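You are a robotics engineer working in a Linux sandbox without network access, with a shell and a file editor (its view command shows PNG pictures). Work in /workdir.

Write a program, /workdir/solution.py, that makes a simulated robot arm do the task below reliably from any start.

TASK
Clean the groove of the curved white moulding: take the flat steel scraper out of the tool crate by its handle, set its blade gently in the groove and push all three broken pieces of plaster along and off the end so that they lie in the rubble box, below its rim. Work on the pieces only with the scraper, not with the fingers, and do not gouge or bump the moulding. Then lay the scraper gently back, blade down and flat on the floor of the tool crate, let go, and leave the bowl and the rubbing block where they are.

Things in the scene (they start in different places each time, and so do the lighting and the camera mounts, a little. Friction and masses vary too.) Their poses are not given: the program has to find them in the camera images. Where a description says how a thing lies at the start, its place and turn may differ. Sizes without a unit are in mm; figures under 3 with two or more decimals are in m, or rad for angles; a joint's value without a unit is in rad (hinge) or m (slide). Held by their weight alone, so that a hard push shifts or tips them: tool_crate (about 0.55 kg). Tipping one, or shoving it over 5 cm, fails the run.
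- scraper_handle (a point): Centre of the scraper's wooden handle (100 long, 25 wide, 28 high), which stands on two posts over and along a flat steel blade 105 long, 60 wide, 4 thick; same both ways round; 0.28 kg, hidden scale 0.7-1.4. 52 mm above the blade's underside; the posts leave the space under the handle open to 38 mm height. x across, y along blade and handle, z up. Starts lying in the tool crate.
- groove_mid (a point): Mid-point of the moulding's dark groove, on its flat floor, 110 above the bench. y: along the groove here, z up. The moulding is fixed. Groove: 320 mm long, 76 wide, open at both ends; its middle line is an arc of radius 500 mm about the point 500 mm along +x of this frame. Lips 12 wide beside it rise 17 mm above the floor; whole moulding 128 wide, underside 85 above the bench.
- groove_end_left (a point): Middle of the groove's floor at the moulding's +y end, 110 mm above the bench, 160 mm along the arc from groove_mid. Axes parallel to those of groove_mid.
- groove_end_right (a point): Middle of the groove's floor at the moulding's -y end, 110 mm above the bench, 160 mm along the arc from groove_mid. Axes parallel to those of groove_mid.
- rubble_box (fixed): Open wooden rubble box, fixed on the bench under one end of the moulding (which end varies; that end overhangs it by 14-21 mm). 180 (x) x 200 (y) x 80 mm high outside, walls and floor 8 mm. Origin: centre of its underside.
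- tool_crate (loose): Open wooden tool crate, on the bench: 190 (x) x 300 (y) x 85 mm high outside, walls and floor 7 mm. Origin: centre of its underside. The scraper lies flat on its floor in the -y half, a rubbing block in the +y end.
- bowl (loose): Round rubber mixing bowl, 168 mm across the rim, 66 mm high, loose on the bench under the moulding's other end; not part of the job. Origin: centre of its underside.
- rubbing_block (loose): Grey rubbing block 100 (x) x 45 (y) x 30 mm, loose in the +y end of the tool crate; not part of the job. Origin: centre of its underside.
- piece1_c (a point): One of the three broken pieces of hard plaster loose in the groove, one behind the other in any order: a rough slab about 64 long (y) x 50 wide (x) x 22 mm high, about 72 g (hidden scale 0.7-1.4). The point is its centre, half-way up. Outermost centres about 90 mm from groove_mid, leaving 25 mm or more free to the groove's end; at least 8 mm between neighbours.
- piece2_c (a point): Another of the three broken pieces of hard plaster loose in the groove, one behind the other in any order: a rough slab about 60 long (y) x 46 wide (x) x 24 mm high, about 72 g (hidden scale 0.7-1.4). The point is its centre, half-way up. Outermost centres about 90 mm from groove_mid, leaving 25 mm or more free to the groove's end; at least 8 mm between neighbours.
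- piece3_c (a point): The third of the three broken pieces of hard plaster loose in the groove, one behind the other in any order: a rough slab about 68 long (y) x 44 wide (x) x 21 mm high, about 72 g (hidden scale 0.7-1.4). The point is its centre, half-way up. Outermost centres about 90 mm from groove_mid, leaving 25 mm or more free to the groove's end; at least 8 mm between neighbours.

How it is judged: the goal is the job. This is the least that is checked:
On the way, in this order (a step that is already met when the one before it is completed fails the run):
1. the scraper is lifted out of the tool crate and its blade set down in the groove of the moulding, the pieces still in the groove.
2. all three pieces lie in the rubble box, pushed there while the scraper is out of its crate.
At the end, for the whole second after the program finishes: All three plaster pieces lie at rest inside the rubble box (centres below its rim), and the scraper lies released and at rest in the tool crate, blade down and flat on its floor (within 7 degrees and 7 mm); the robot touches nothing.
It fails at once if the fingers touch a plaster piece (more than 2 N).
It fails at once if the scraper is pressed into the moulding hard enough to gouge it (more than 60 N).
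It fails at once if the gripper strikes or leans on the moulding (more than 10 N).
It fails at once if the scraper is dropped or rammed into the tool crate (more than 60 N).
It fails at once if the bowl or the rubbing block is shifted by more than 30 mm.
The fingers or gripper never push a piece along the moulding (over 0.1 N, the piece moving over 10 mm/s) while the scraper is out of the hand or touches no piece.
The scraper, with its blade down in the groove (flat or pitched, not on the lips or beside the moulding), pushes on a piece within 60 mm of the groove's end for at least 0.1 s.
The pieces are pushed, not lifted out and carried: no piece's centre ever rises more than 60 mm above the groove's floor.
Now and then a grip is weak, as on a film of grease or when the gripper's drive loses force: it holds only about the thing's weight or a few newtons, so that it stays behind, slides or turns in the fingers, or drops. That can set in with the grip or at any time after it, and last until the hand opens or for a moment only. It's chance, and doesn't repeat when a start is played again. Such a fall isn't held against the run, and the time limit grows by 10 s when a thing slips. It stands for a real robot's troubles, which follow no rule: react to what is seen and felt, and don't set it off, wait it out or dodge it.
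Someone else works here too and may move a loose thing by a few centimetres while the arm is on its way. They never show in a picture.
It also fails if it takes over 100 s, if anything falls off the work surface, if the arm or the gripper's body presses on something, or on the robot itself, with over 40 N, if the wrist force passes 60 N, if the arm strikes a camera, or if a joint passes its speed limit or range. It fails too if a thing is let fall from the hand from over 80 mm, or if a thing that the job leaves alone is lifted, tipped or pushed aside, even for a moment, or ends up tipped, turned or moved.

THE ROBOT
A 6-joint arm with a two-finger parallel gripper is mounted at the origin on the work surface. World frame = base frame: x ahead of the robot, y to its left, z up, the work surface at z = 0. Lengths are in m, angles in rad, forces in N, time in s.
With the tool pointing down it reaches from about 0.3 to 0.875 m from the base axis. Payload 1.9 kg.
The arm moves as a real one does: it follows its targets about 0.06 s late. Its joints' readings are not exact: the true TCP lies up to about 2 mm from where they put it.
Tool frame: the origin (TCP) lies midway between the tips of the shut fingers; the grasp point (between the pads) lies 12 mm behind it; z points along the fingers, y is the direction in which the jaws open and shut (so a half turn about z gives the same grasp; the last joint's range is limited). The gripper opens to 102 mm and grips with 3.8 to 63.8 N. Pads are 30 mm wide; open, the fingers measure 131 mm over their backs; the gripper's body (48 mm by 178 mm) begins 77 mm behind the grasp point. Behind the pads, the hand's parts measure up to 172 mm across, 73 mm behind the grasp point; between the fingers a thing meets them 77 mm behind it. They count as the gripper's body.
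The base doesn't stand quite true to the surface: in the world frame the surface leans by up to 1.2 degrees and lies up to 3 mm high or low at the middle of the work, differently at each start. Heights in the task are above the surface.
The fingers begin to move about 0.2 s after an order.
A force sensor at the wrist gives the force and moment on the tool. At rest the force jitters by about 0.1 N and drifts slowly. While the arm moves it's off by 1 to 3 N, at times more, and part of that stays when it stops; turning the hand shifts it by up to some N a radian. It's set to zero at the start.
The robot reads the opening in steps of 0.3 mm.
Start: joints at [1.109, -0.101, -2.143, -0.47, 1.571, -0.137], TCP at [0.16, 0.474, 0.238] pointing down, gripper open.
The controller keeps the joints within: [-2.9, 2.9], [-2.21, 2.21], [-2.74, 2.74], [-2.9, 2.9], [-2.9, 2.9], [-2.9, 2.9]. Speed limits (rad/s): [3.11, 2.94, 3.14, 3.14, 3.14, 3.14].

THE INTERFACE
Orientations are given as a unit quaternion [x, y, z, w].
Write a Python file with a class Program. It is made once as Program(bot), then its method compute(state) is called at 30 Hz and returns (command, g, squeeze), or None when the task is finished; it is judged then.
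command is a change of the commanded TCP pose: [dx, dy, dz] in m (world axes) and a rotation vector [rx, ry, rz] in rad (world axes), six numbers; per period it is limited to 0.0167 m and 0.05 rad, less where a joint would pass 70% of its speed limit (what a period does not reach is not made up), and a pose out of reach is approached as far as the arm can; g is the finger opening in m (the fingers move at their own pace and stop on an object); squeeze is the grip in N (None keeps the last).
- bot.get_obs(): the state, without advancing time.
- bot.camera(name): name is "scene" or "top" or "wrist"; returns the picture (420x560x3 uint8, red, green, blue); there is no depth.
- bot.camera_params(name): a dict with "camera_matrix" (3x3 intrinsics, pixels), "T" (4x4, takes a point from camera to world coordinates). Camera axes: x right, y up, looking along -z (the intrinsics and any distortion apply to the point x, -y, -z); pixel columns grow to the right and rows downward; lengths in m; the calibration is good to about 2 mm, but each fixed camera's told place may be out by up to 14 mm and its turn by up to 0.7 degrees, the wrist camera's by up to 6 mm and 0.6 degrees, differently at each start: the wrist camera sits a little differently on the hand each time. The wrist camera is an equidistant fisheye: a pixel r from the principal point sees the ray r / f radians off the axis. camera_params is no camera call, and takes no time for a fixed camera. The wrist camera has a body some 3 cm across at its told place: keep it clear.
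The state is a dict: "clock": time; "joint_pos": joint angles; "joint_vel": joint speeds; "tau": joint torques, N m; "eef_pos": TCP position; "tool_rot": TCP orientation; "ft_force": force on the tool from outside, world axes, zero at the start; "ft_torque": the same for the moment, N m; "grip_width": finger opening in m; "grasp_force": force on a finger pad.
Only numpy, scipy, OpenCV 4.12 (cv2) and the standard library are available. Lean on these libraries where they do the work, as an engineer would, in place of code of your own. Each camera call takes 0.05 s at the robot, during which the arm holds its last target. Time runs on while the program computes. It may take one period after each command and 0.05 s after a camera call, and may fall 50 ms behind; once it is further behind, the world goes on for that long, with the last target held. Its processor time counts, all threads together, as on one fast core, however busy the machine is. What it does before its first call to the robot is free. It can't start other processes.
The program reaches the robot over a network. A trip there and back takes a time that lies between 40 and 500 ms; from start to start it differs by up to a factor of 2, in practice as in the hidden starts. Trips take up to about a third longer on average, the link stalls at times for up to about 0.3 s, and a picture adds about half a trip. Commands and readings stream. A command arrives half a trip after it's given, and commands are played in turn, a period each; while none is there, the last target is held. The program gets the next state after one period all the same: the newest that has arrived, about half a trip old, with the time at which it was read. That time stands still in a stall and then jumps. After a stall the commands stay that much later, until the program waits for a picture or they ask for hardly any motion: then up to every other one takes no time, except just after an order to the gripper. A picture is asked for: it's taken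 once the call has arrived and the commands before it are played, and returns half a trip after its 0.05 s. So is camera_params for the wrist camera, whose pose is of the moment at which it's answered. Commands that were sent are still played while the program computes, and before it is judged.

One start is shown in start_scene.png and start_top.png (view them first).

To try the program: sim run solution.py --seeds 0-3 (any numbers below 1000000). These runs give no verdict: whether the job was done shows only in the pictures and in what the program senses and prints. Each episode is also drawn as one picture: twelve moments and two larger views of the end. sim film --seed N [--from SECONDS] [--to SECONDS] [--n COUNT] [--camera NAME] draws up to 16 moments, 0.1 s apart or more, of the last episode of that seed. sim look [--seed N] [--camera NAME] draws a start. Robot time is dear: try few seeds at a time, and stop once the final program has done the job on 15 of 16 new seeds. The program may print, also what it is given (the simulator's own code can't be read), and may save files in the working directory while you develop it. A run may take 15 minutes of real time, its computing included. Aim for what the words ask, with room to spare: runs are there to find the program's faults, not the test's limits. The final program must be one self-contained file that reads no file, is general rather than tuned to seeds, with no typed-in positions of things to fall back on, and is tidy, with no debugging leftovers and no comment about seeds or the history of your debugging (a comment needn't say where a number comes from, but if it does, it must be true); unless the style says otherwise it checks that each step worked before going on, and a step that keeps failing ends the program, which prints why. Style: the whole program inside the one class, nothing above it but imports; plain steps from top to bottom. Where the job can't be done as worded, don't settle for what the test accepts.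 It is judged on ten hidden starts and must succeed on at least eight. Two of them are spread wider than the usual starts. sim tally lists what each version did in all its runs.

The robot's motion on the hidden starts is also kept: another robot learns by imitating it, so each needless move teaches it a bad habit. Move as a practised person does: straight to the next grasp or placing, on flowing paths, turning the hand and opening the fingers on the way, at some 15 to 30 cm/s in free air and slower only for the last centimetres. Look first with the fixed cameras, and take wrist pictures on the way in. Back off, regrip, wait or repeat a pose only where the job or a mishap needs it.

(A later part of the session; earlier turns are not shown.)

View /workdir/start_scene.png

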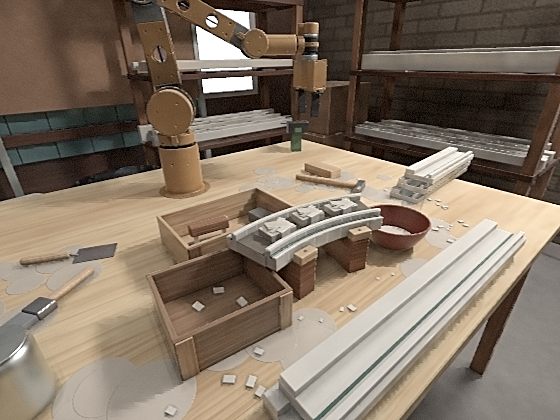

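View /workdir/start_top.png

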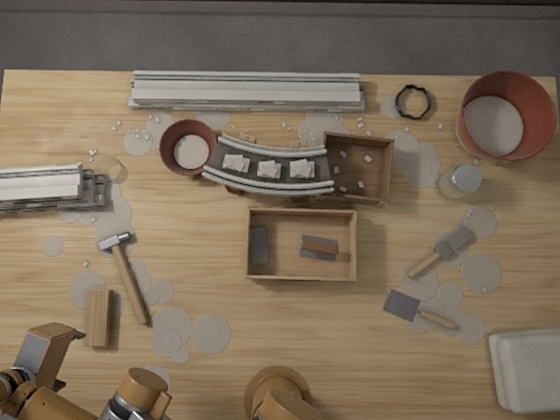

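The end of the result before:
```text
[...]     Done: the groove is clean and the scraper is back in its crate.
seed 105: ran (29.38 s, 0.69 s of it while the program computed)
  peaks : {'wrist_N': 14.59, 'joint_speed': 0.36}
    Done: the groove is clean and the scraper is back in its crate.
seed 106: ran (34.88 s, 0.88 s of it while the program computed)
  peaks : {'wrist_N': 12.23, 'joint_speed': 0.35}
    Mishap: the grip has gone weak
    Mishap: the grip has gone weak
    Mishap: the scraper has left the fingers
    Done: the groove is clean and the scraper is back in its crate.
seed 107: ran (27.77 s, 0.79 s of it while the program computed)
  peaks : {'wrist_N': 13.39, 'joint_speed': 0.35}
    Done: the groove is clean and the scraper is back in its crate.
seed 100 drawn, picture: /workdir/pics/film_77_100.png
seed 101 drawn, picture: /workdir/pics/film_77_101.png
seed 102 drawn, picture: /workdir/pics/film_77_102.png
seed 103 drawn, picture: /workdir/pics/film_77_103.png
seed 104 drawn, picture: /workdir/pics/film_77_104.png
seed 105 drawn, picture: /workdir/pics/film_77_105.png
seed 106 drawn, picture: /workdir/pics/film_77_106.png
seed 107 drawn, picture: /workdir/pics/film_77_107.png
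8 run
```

```bash
cd /workdir; sim run solution.py --seeds 108-115 | sed 's/(forces smoothed.*limit)//' | grep -v -e printed: -e drawn
python3 - <<'E'
import cv2,glob,numpy as np
for n,r in(('m1',range(100,108)),('m2',range(108,116))):
    L=[]
    for i in r:
        im=cv2.imread(glob.glob(f'pics/film_*_{i}.png')[0]);z=lambda a,w:cv2.resize(a,(w,300),interpolation=cv2.INTER_CUBIC)
        t=np.hstack([z(im[530:660,950:1170],440),z(im[790:1030,760:1100],400),z(im[675:990,150:420],240)]);cv2.putText(t,str(i),(5,25),0,.8,(0,0,255),2);L.append(t)
    cv2.imwrite(n+'.png',np.vstack([np.hstack(L[i:i+2]) for i in range(0,8,2)]))
E
```

View /workdir/m1.png

View /workdir/m2.png

```text
seed 108: ran (27.6 s, 0.79 s of it while the program computed)
  peaks : {'wrist_N': 16.76, 'joint_speed': 0.33}
    Done: the groove is clean and the scraper is back in its crate.
seed 109: ran (26.82 s, 0.78 s of it while the program computed)
  peaks : {'wrist_N': 14.43, 'joint_speed': 0.35}
    Done: the groove is clean and the scraper is back in its crate.
seed 110: ran (27.41 s, 0.8 s of it while the program computed)
  peaks : {'wrist_N': 14.72, 'joint_speed': 0.36}
    Done: the groove is clean and the scraper is back in its crate.
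seed 111: ran (30.12 s, 0.85 s of it while the program computed)
  peaks : {'wrist_N': 10.44, 'joint_speed': 0.36}
    Mishap: the scraper has left the fingers
    Done: the groove is clean and the scraper is back in its crate.
seed 112: ran (28.9 s, 0.73 s of it while the program computed)
  peaks : {'wrist_N': 13.77, 'joint_speed': 0.32}
    Done: the groove is clean and the scraper is back in its crate.
seed 113: ran (26.9 s, 0.74 s of it while the program computed)
  peaks : {'wrist_N': 12.5, 'joint_speed': 0.35}
    Done: the groove is clean and the scraper is back in its crate.
seed 114: ran (27.25 s, 0.77 s of it while the program computed)
  peaks : {'wrist_N': 10.13, 'joint_speed': 0.33}
    Done: the groove is clean and the scraper is back in its crate.
seed 115: ran (29.73 s, 0.78 s of it while the program computed)
  peaks : {'wrist_N': 14.67, 'joint_speed': 0.35}
    Done: the groove is clean and the scraper is back in its crate.
8 run
```

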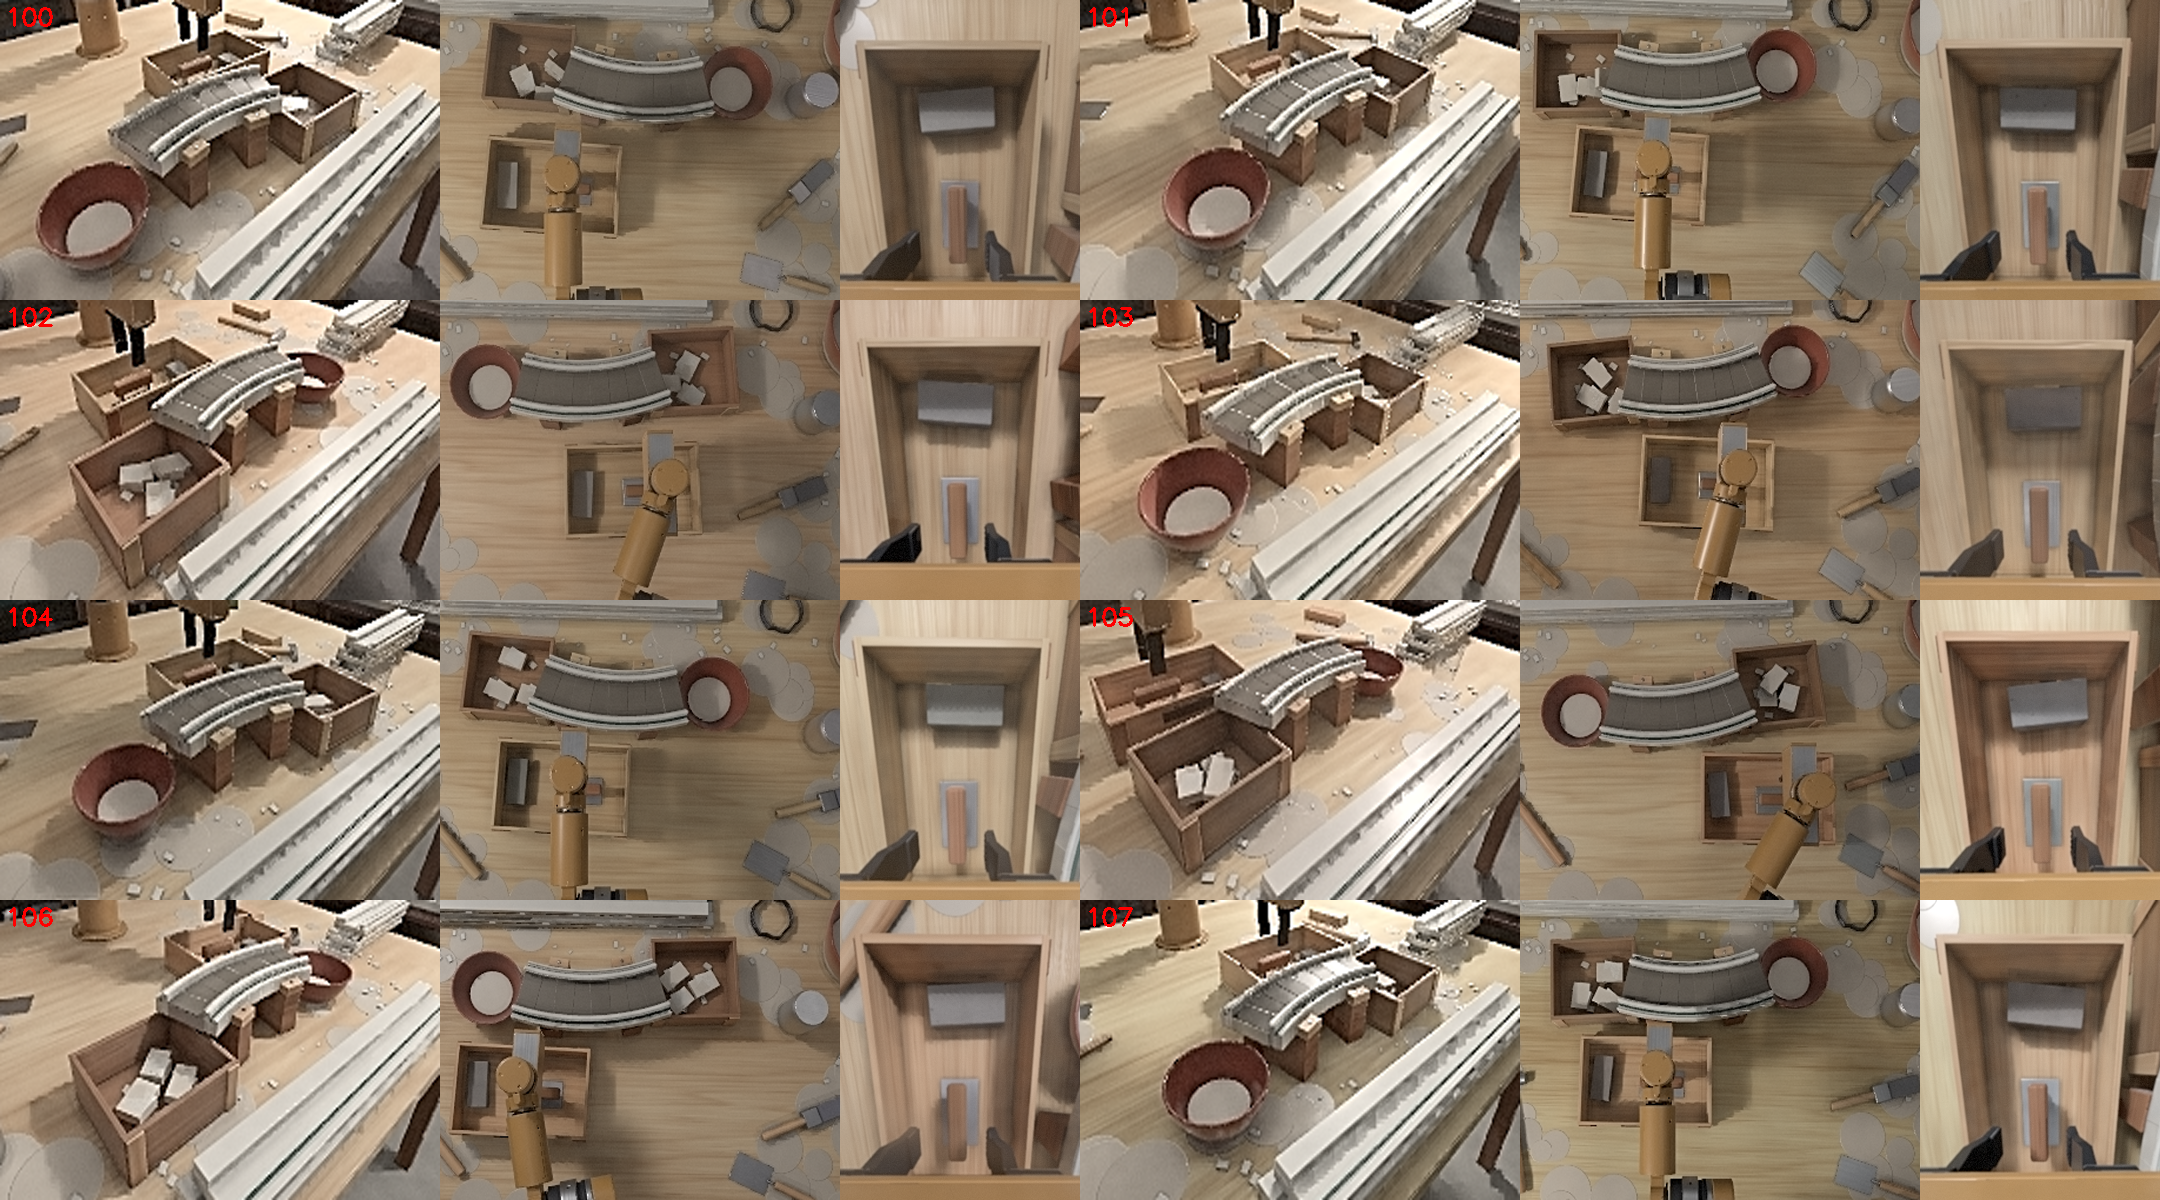

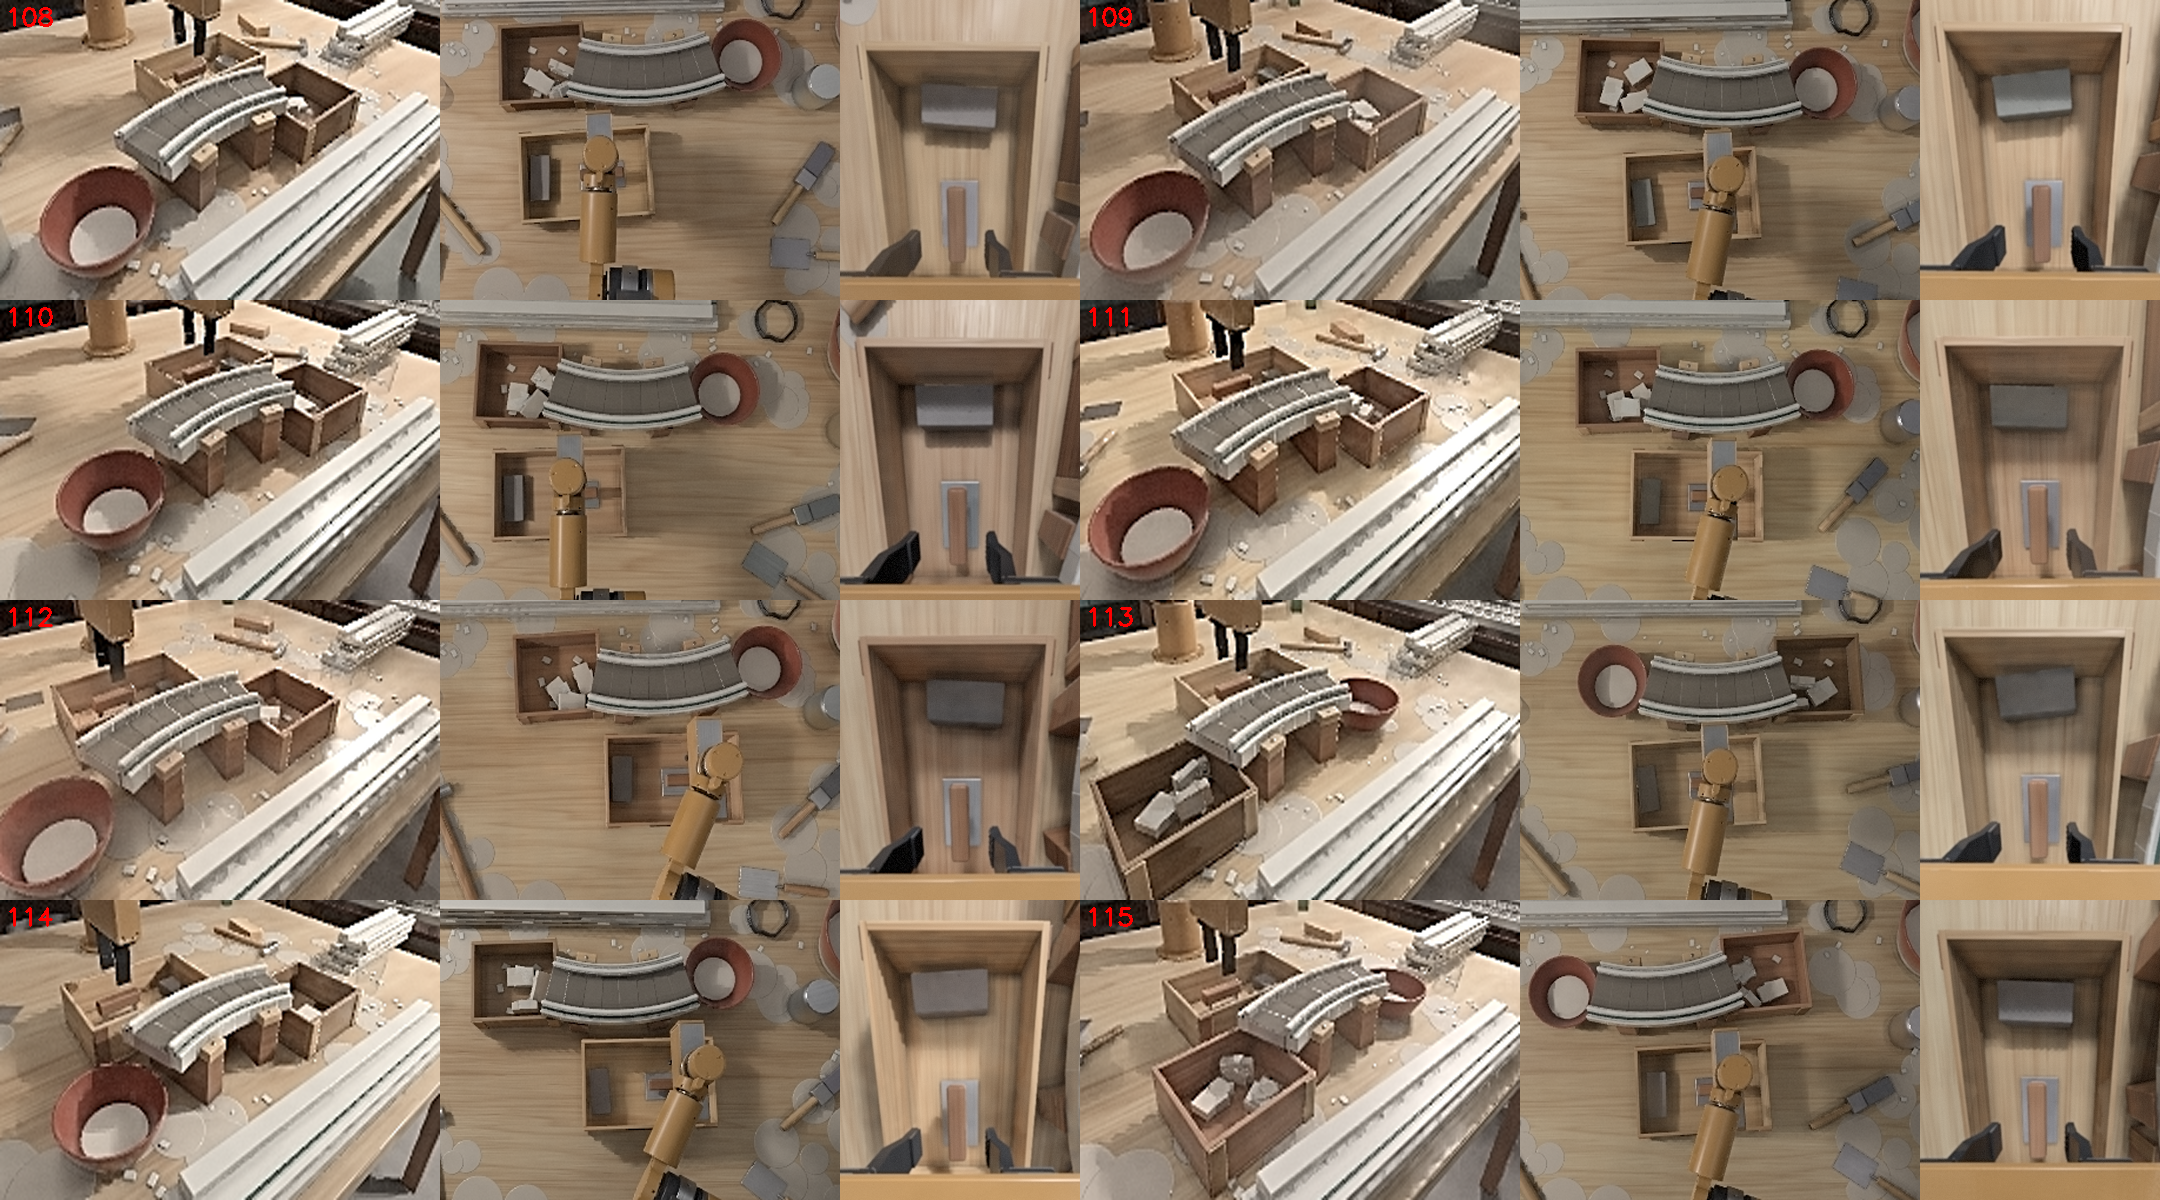

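```bash
cd /workdir; for s in 101 106 111; do sim film --seed $s --from 6.5 --to 17 --n 16; done | awk '{print $2}' > o.txt; python3 -c "
import cv2,numpy as np
cv2.imwrite('m1.png',np.vstack([cv2.imread(f.strip()) for f in open('o.txt')]))"; grep -n -i -E 'DBG|seed|pickle|open\(' solution.py; grep -n 'print(' solution.py; grep -n '^[a-zA-Z]' solution.py; sim tally | tail -30
```

View /workdir/m1.png

```text
68:            print("Gave up:", reason)
85:                print("Mishap:", mishap)
89:                    print("Done: the groove is clean and the scraper is back in its crate.")
272:                print("Mishap:", mishap)
1:from itertools import product
3:import cv2
4:import numpy as np
5:from scipy.ndimage import gaussian_filter1d
6:from scipy.optimize import least_squares
7:from scipy.spatial.transform import Rotation
10:class Program:
versions 1-14: 36 runs
version 15, dev.py: 1 runs, on seeds 15; peak wrist force 21 N, highest fall 50 mm, largest shift of a thing to be left alone 0 mm
version 16, dev.py: 1 runs, on seeds 12; peak wrist force 48 N, highest fall 43 mm, largest shift of a thing to be left alone 51 mm
version 17, dev.py: 1 runs, on seeds 15; peak wrist force 46 N, highest fall 60 mm, largest shift of a thing to be left alone 0 mm
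version 18, dev.py: 8 runs, on seeds 20-27; peak wrist force 17 N, highest fall 47 mm, largest shift of a thing to be left alone 0 mm
version 19, grab.py: 8 runs, on seeds 20-27; peak wrist force 0 N, highest fall 0 mm, largest shift of a thing to be left alone 0 mm
version 20, dev.py: 8 runs, on seeds 30-37; peak wrist force 19 N, highest fall 49 mm, largest shift of a thing to be left alone 0 mm
version 21, dev.py: 2 runs, on seeds 40-41; peak wrist force 15 N, highest fall 46 mm, largest shift of a thing to be left alone 0 mm
version 22, dev.py: 1 runs, on seeds 15; peak wrist force 6 N, highest fall 47 mm, largest shift of a thing to be left alone 0 mm
version 23, dev.py: 1 runs, on seeds 42; peak wrist force 61 N, highest fall 75 mm, largest shift of a thing to be left alone 0 mm
version 24, dev.py: 1 runs, on seeds 42; peak wrist force 5 N, highest fall 90 mm, largest shift of a thing to be left alone 0 mm
version 25, dev.py: 1 runs, on seeds 43; peak wrist force 13 N, highest fall 47 mm, largest shift of a thing to be left alone 0 mm
version 26, solution.py as it stands: 16 runs, on seeds 100-115; peak wrist force 17 N, highest fall 48 mm, largest shift of a thing to be left alone 0 mm
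```

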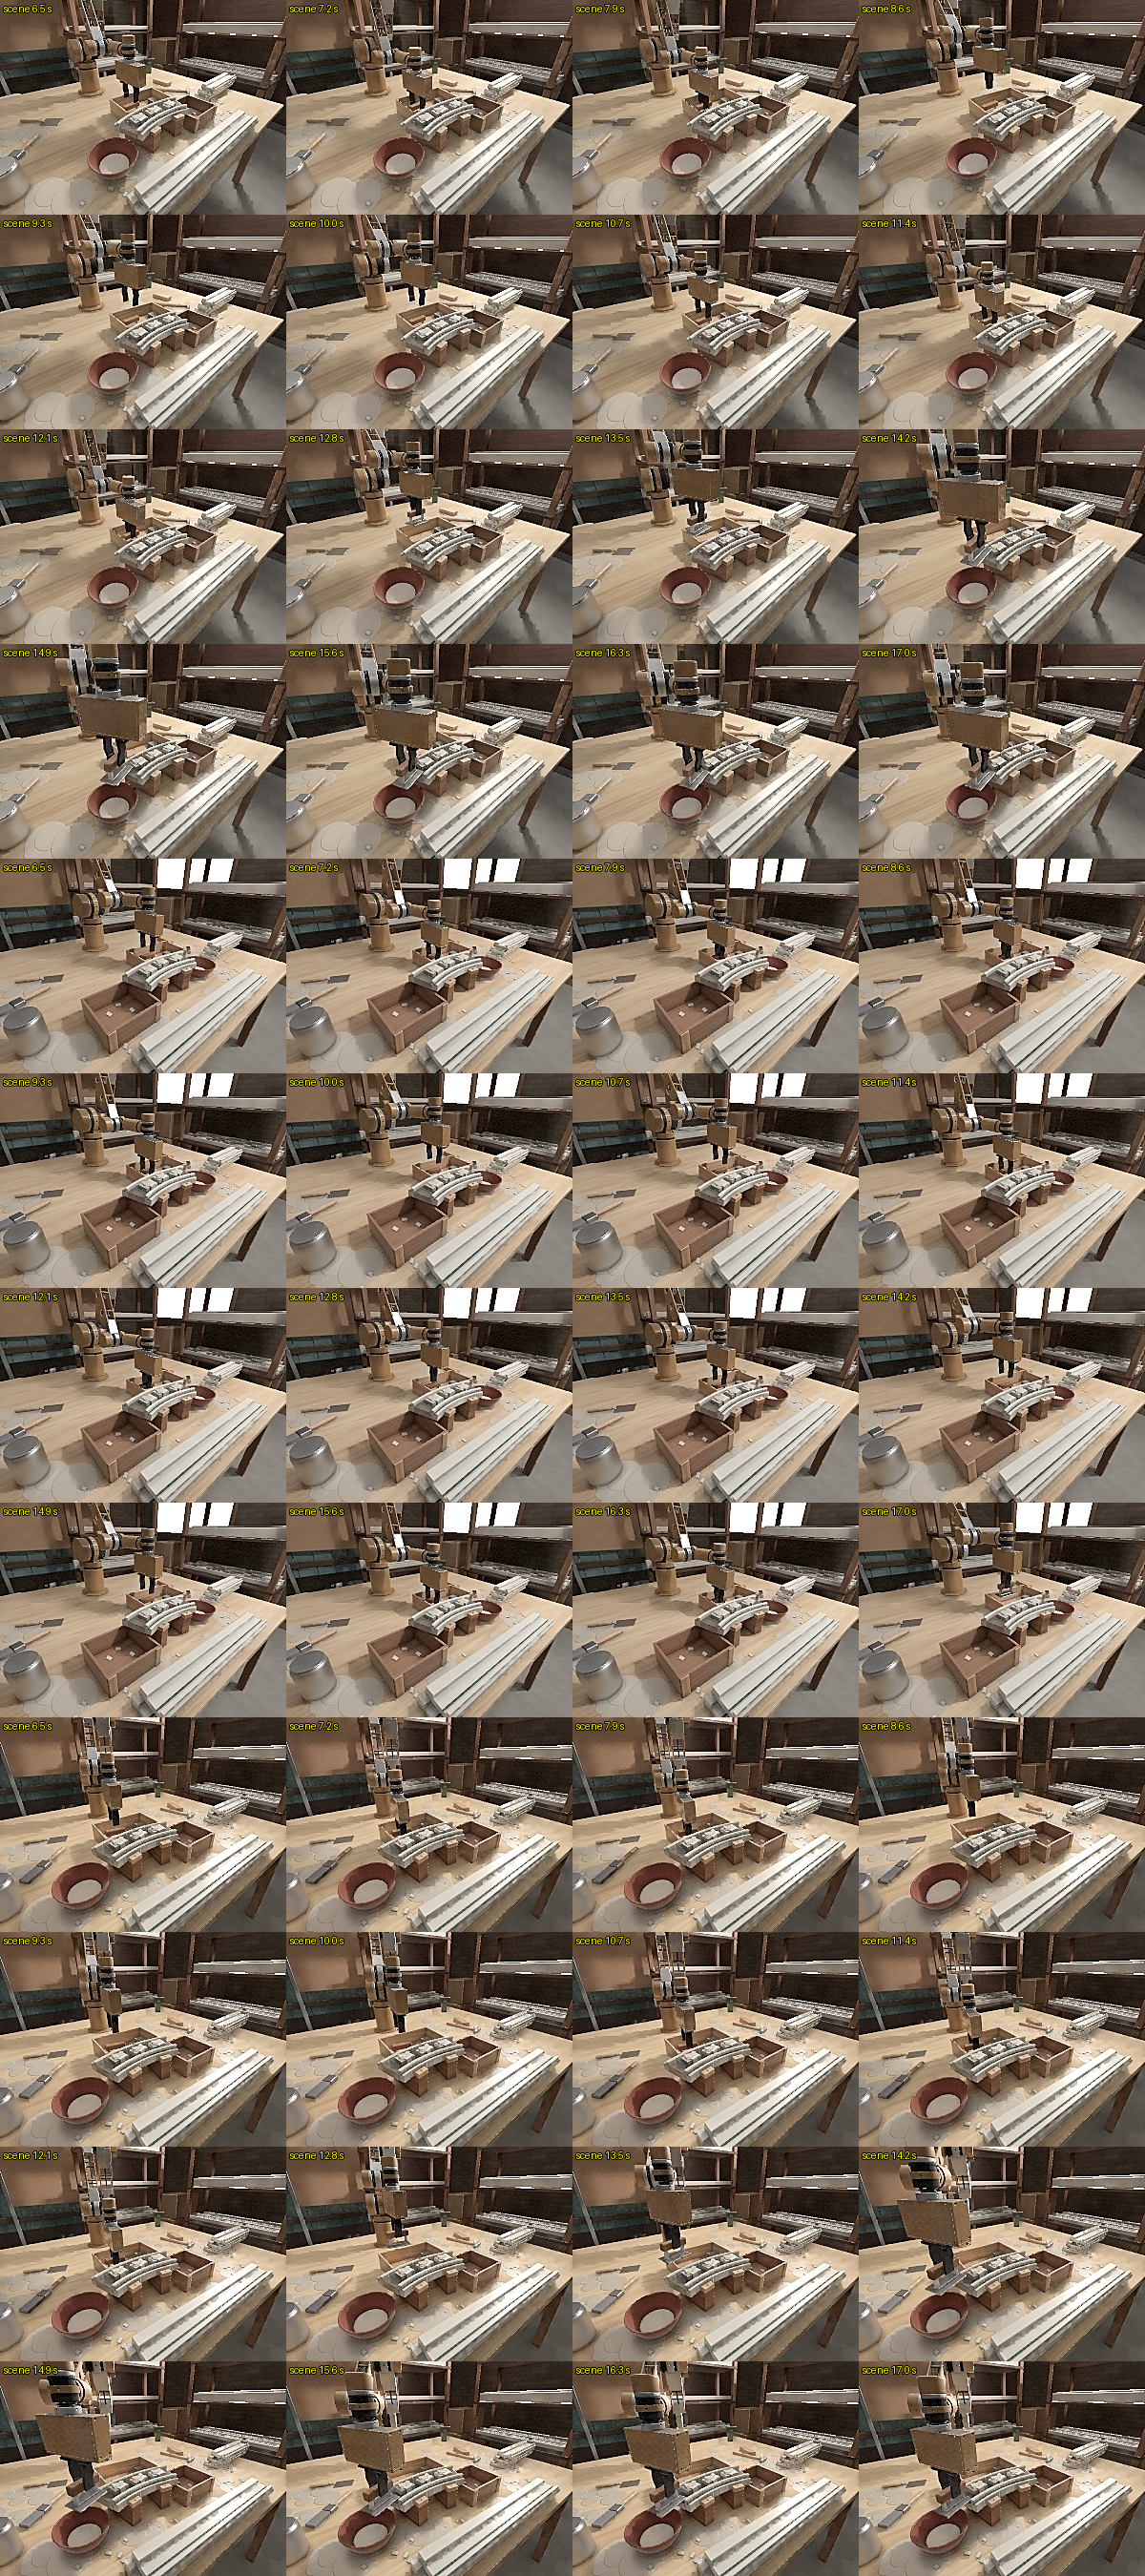

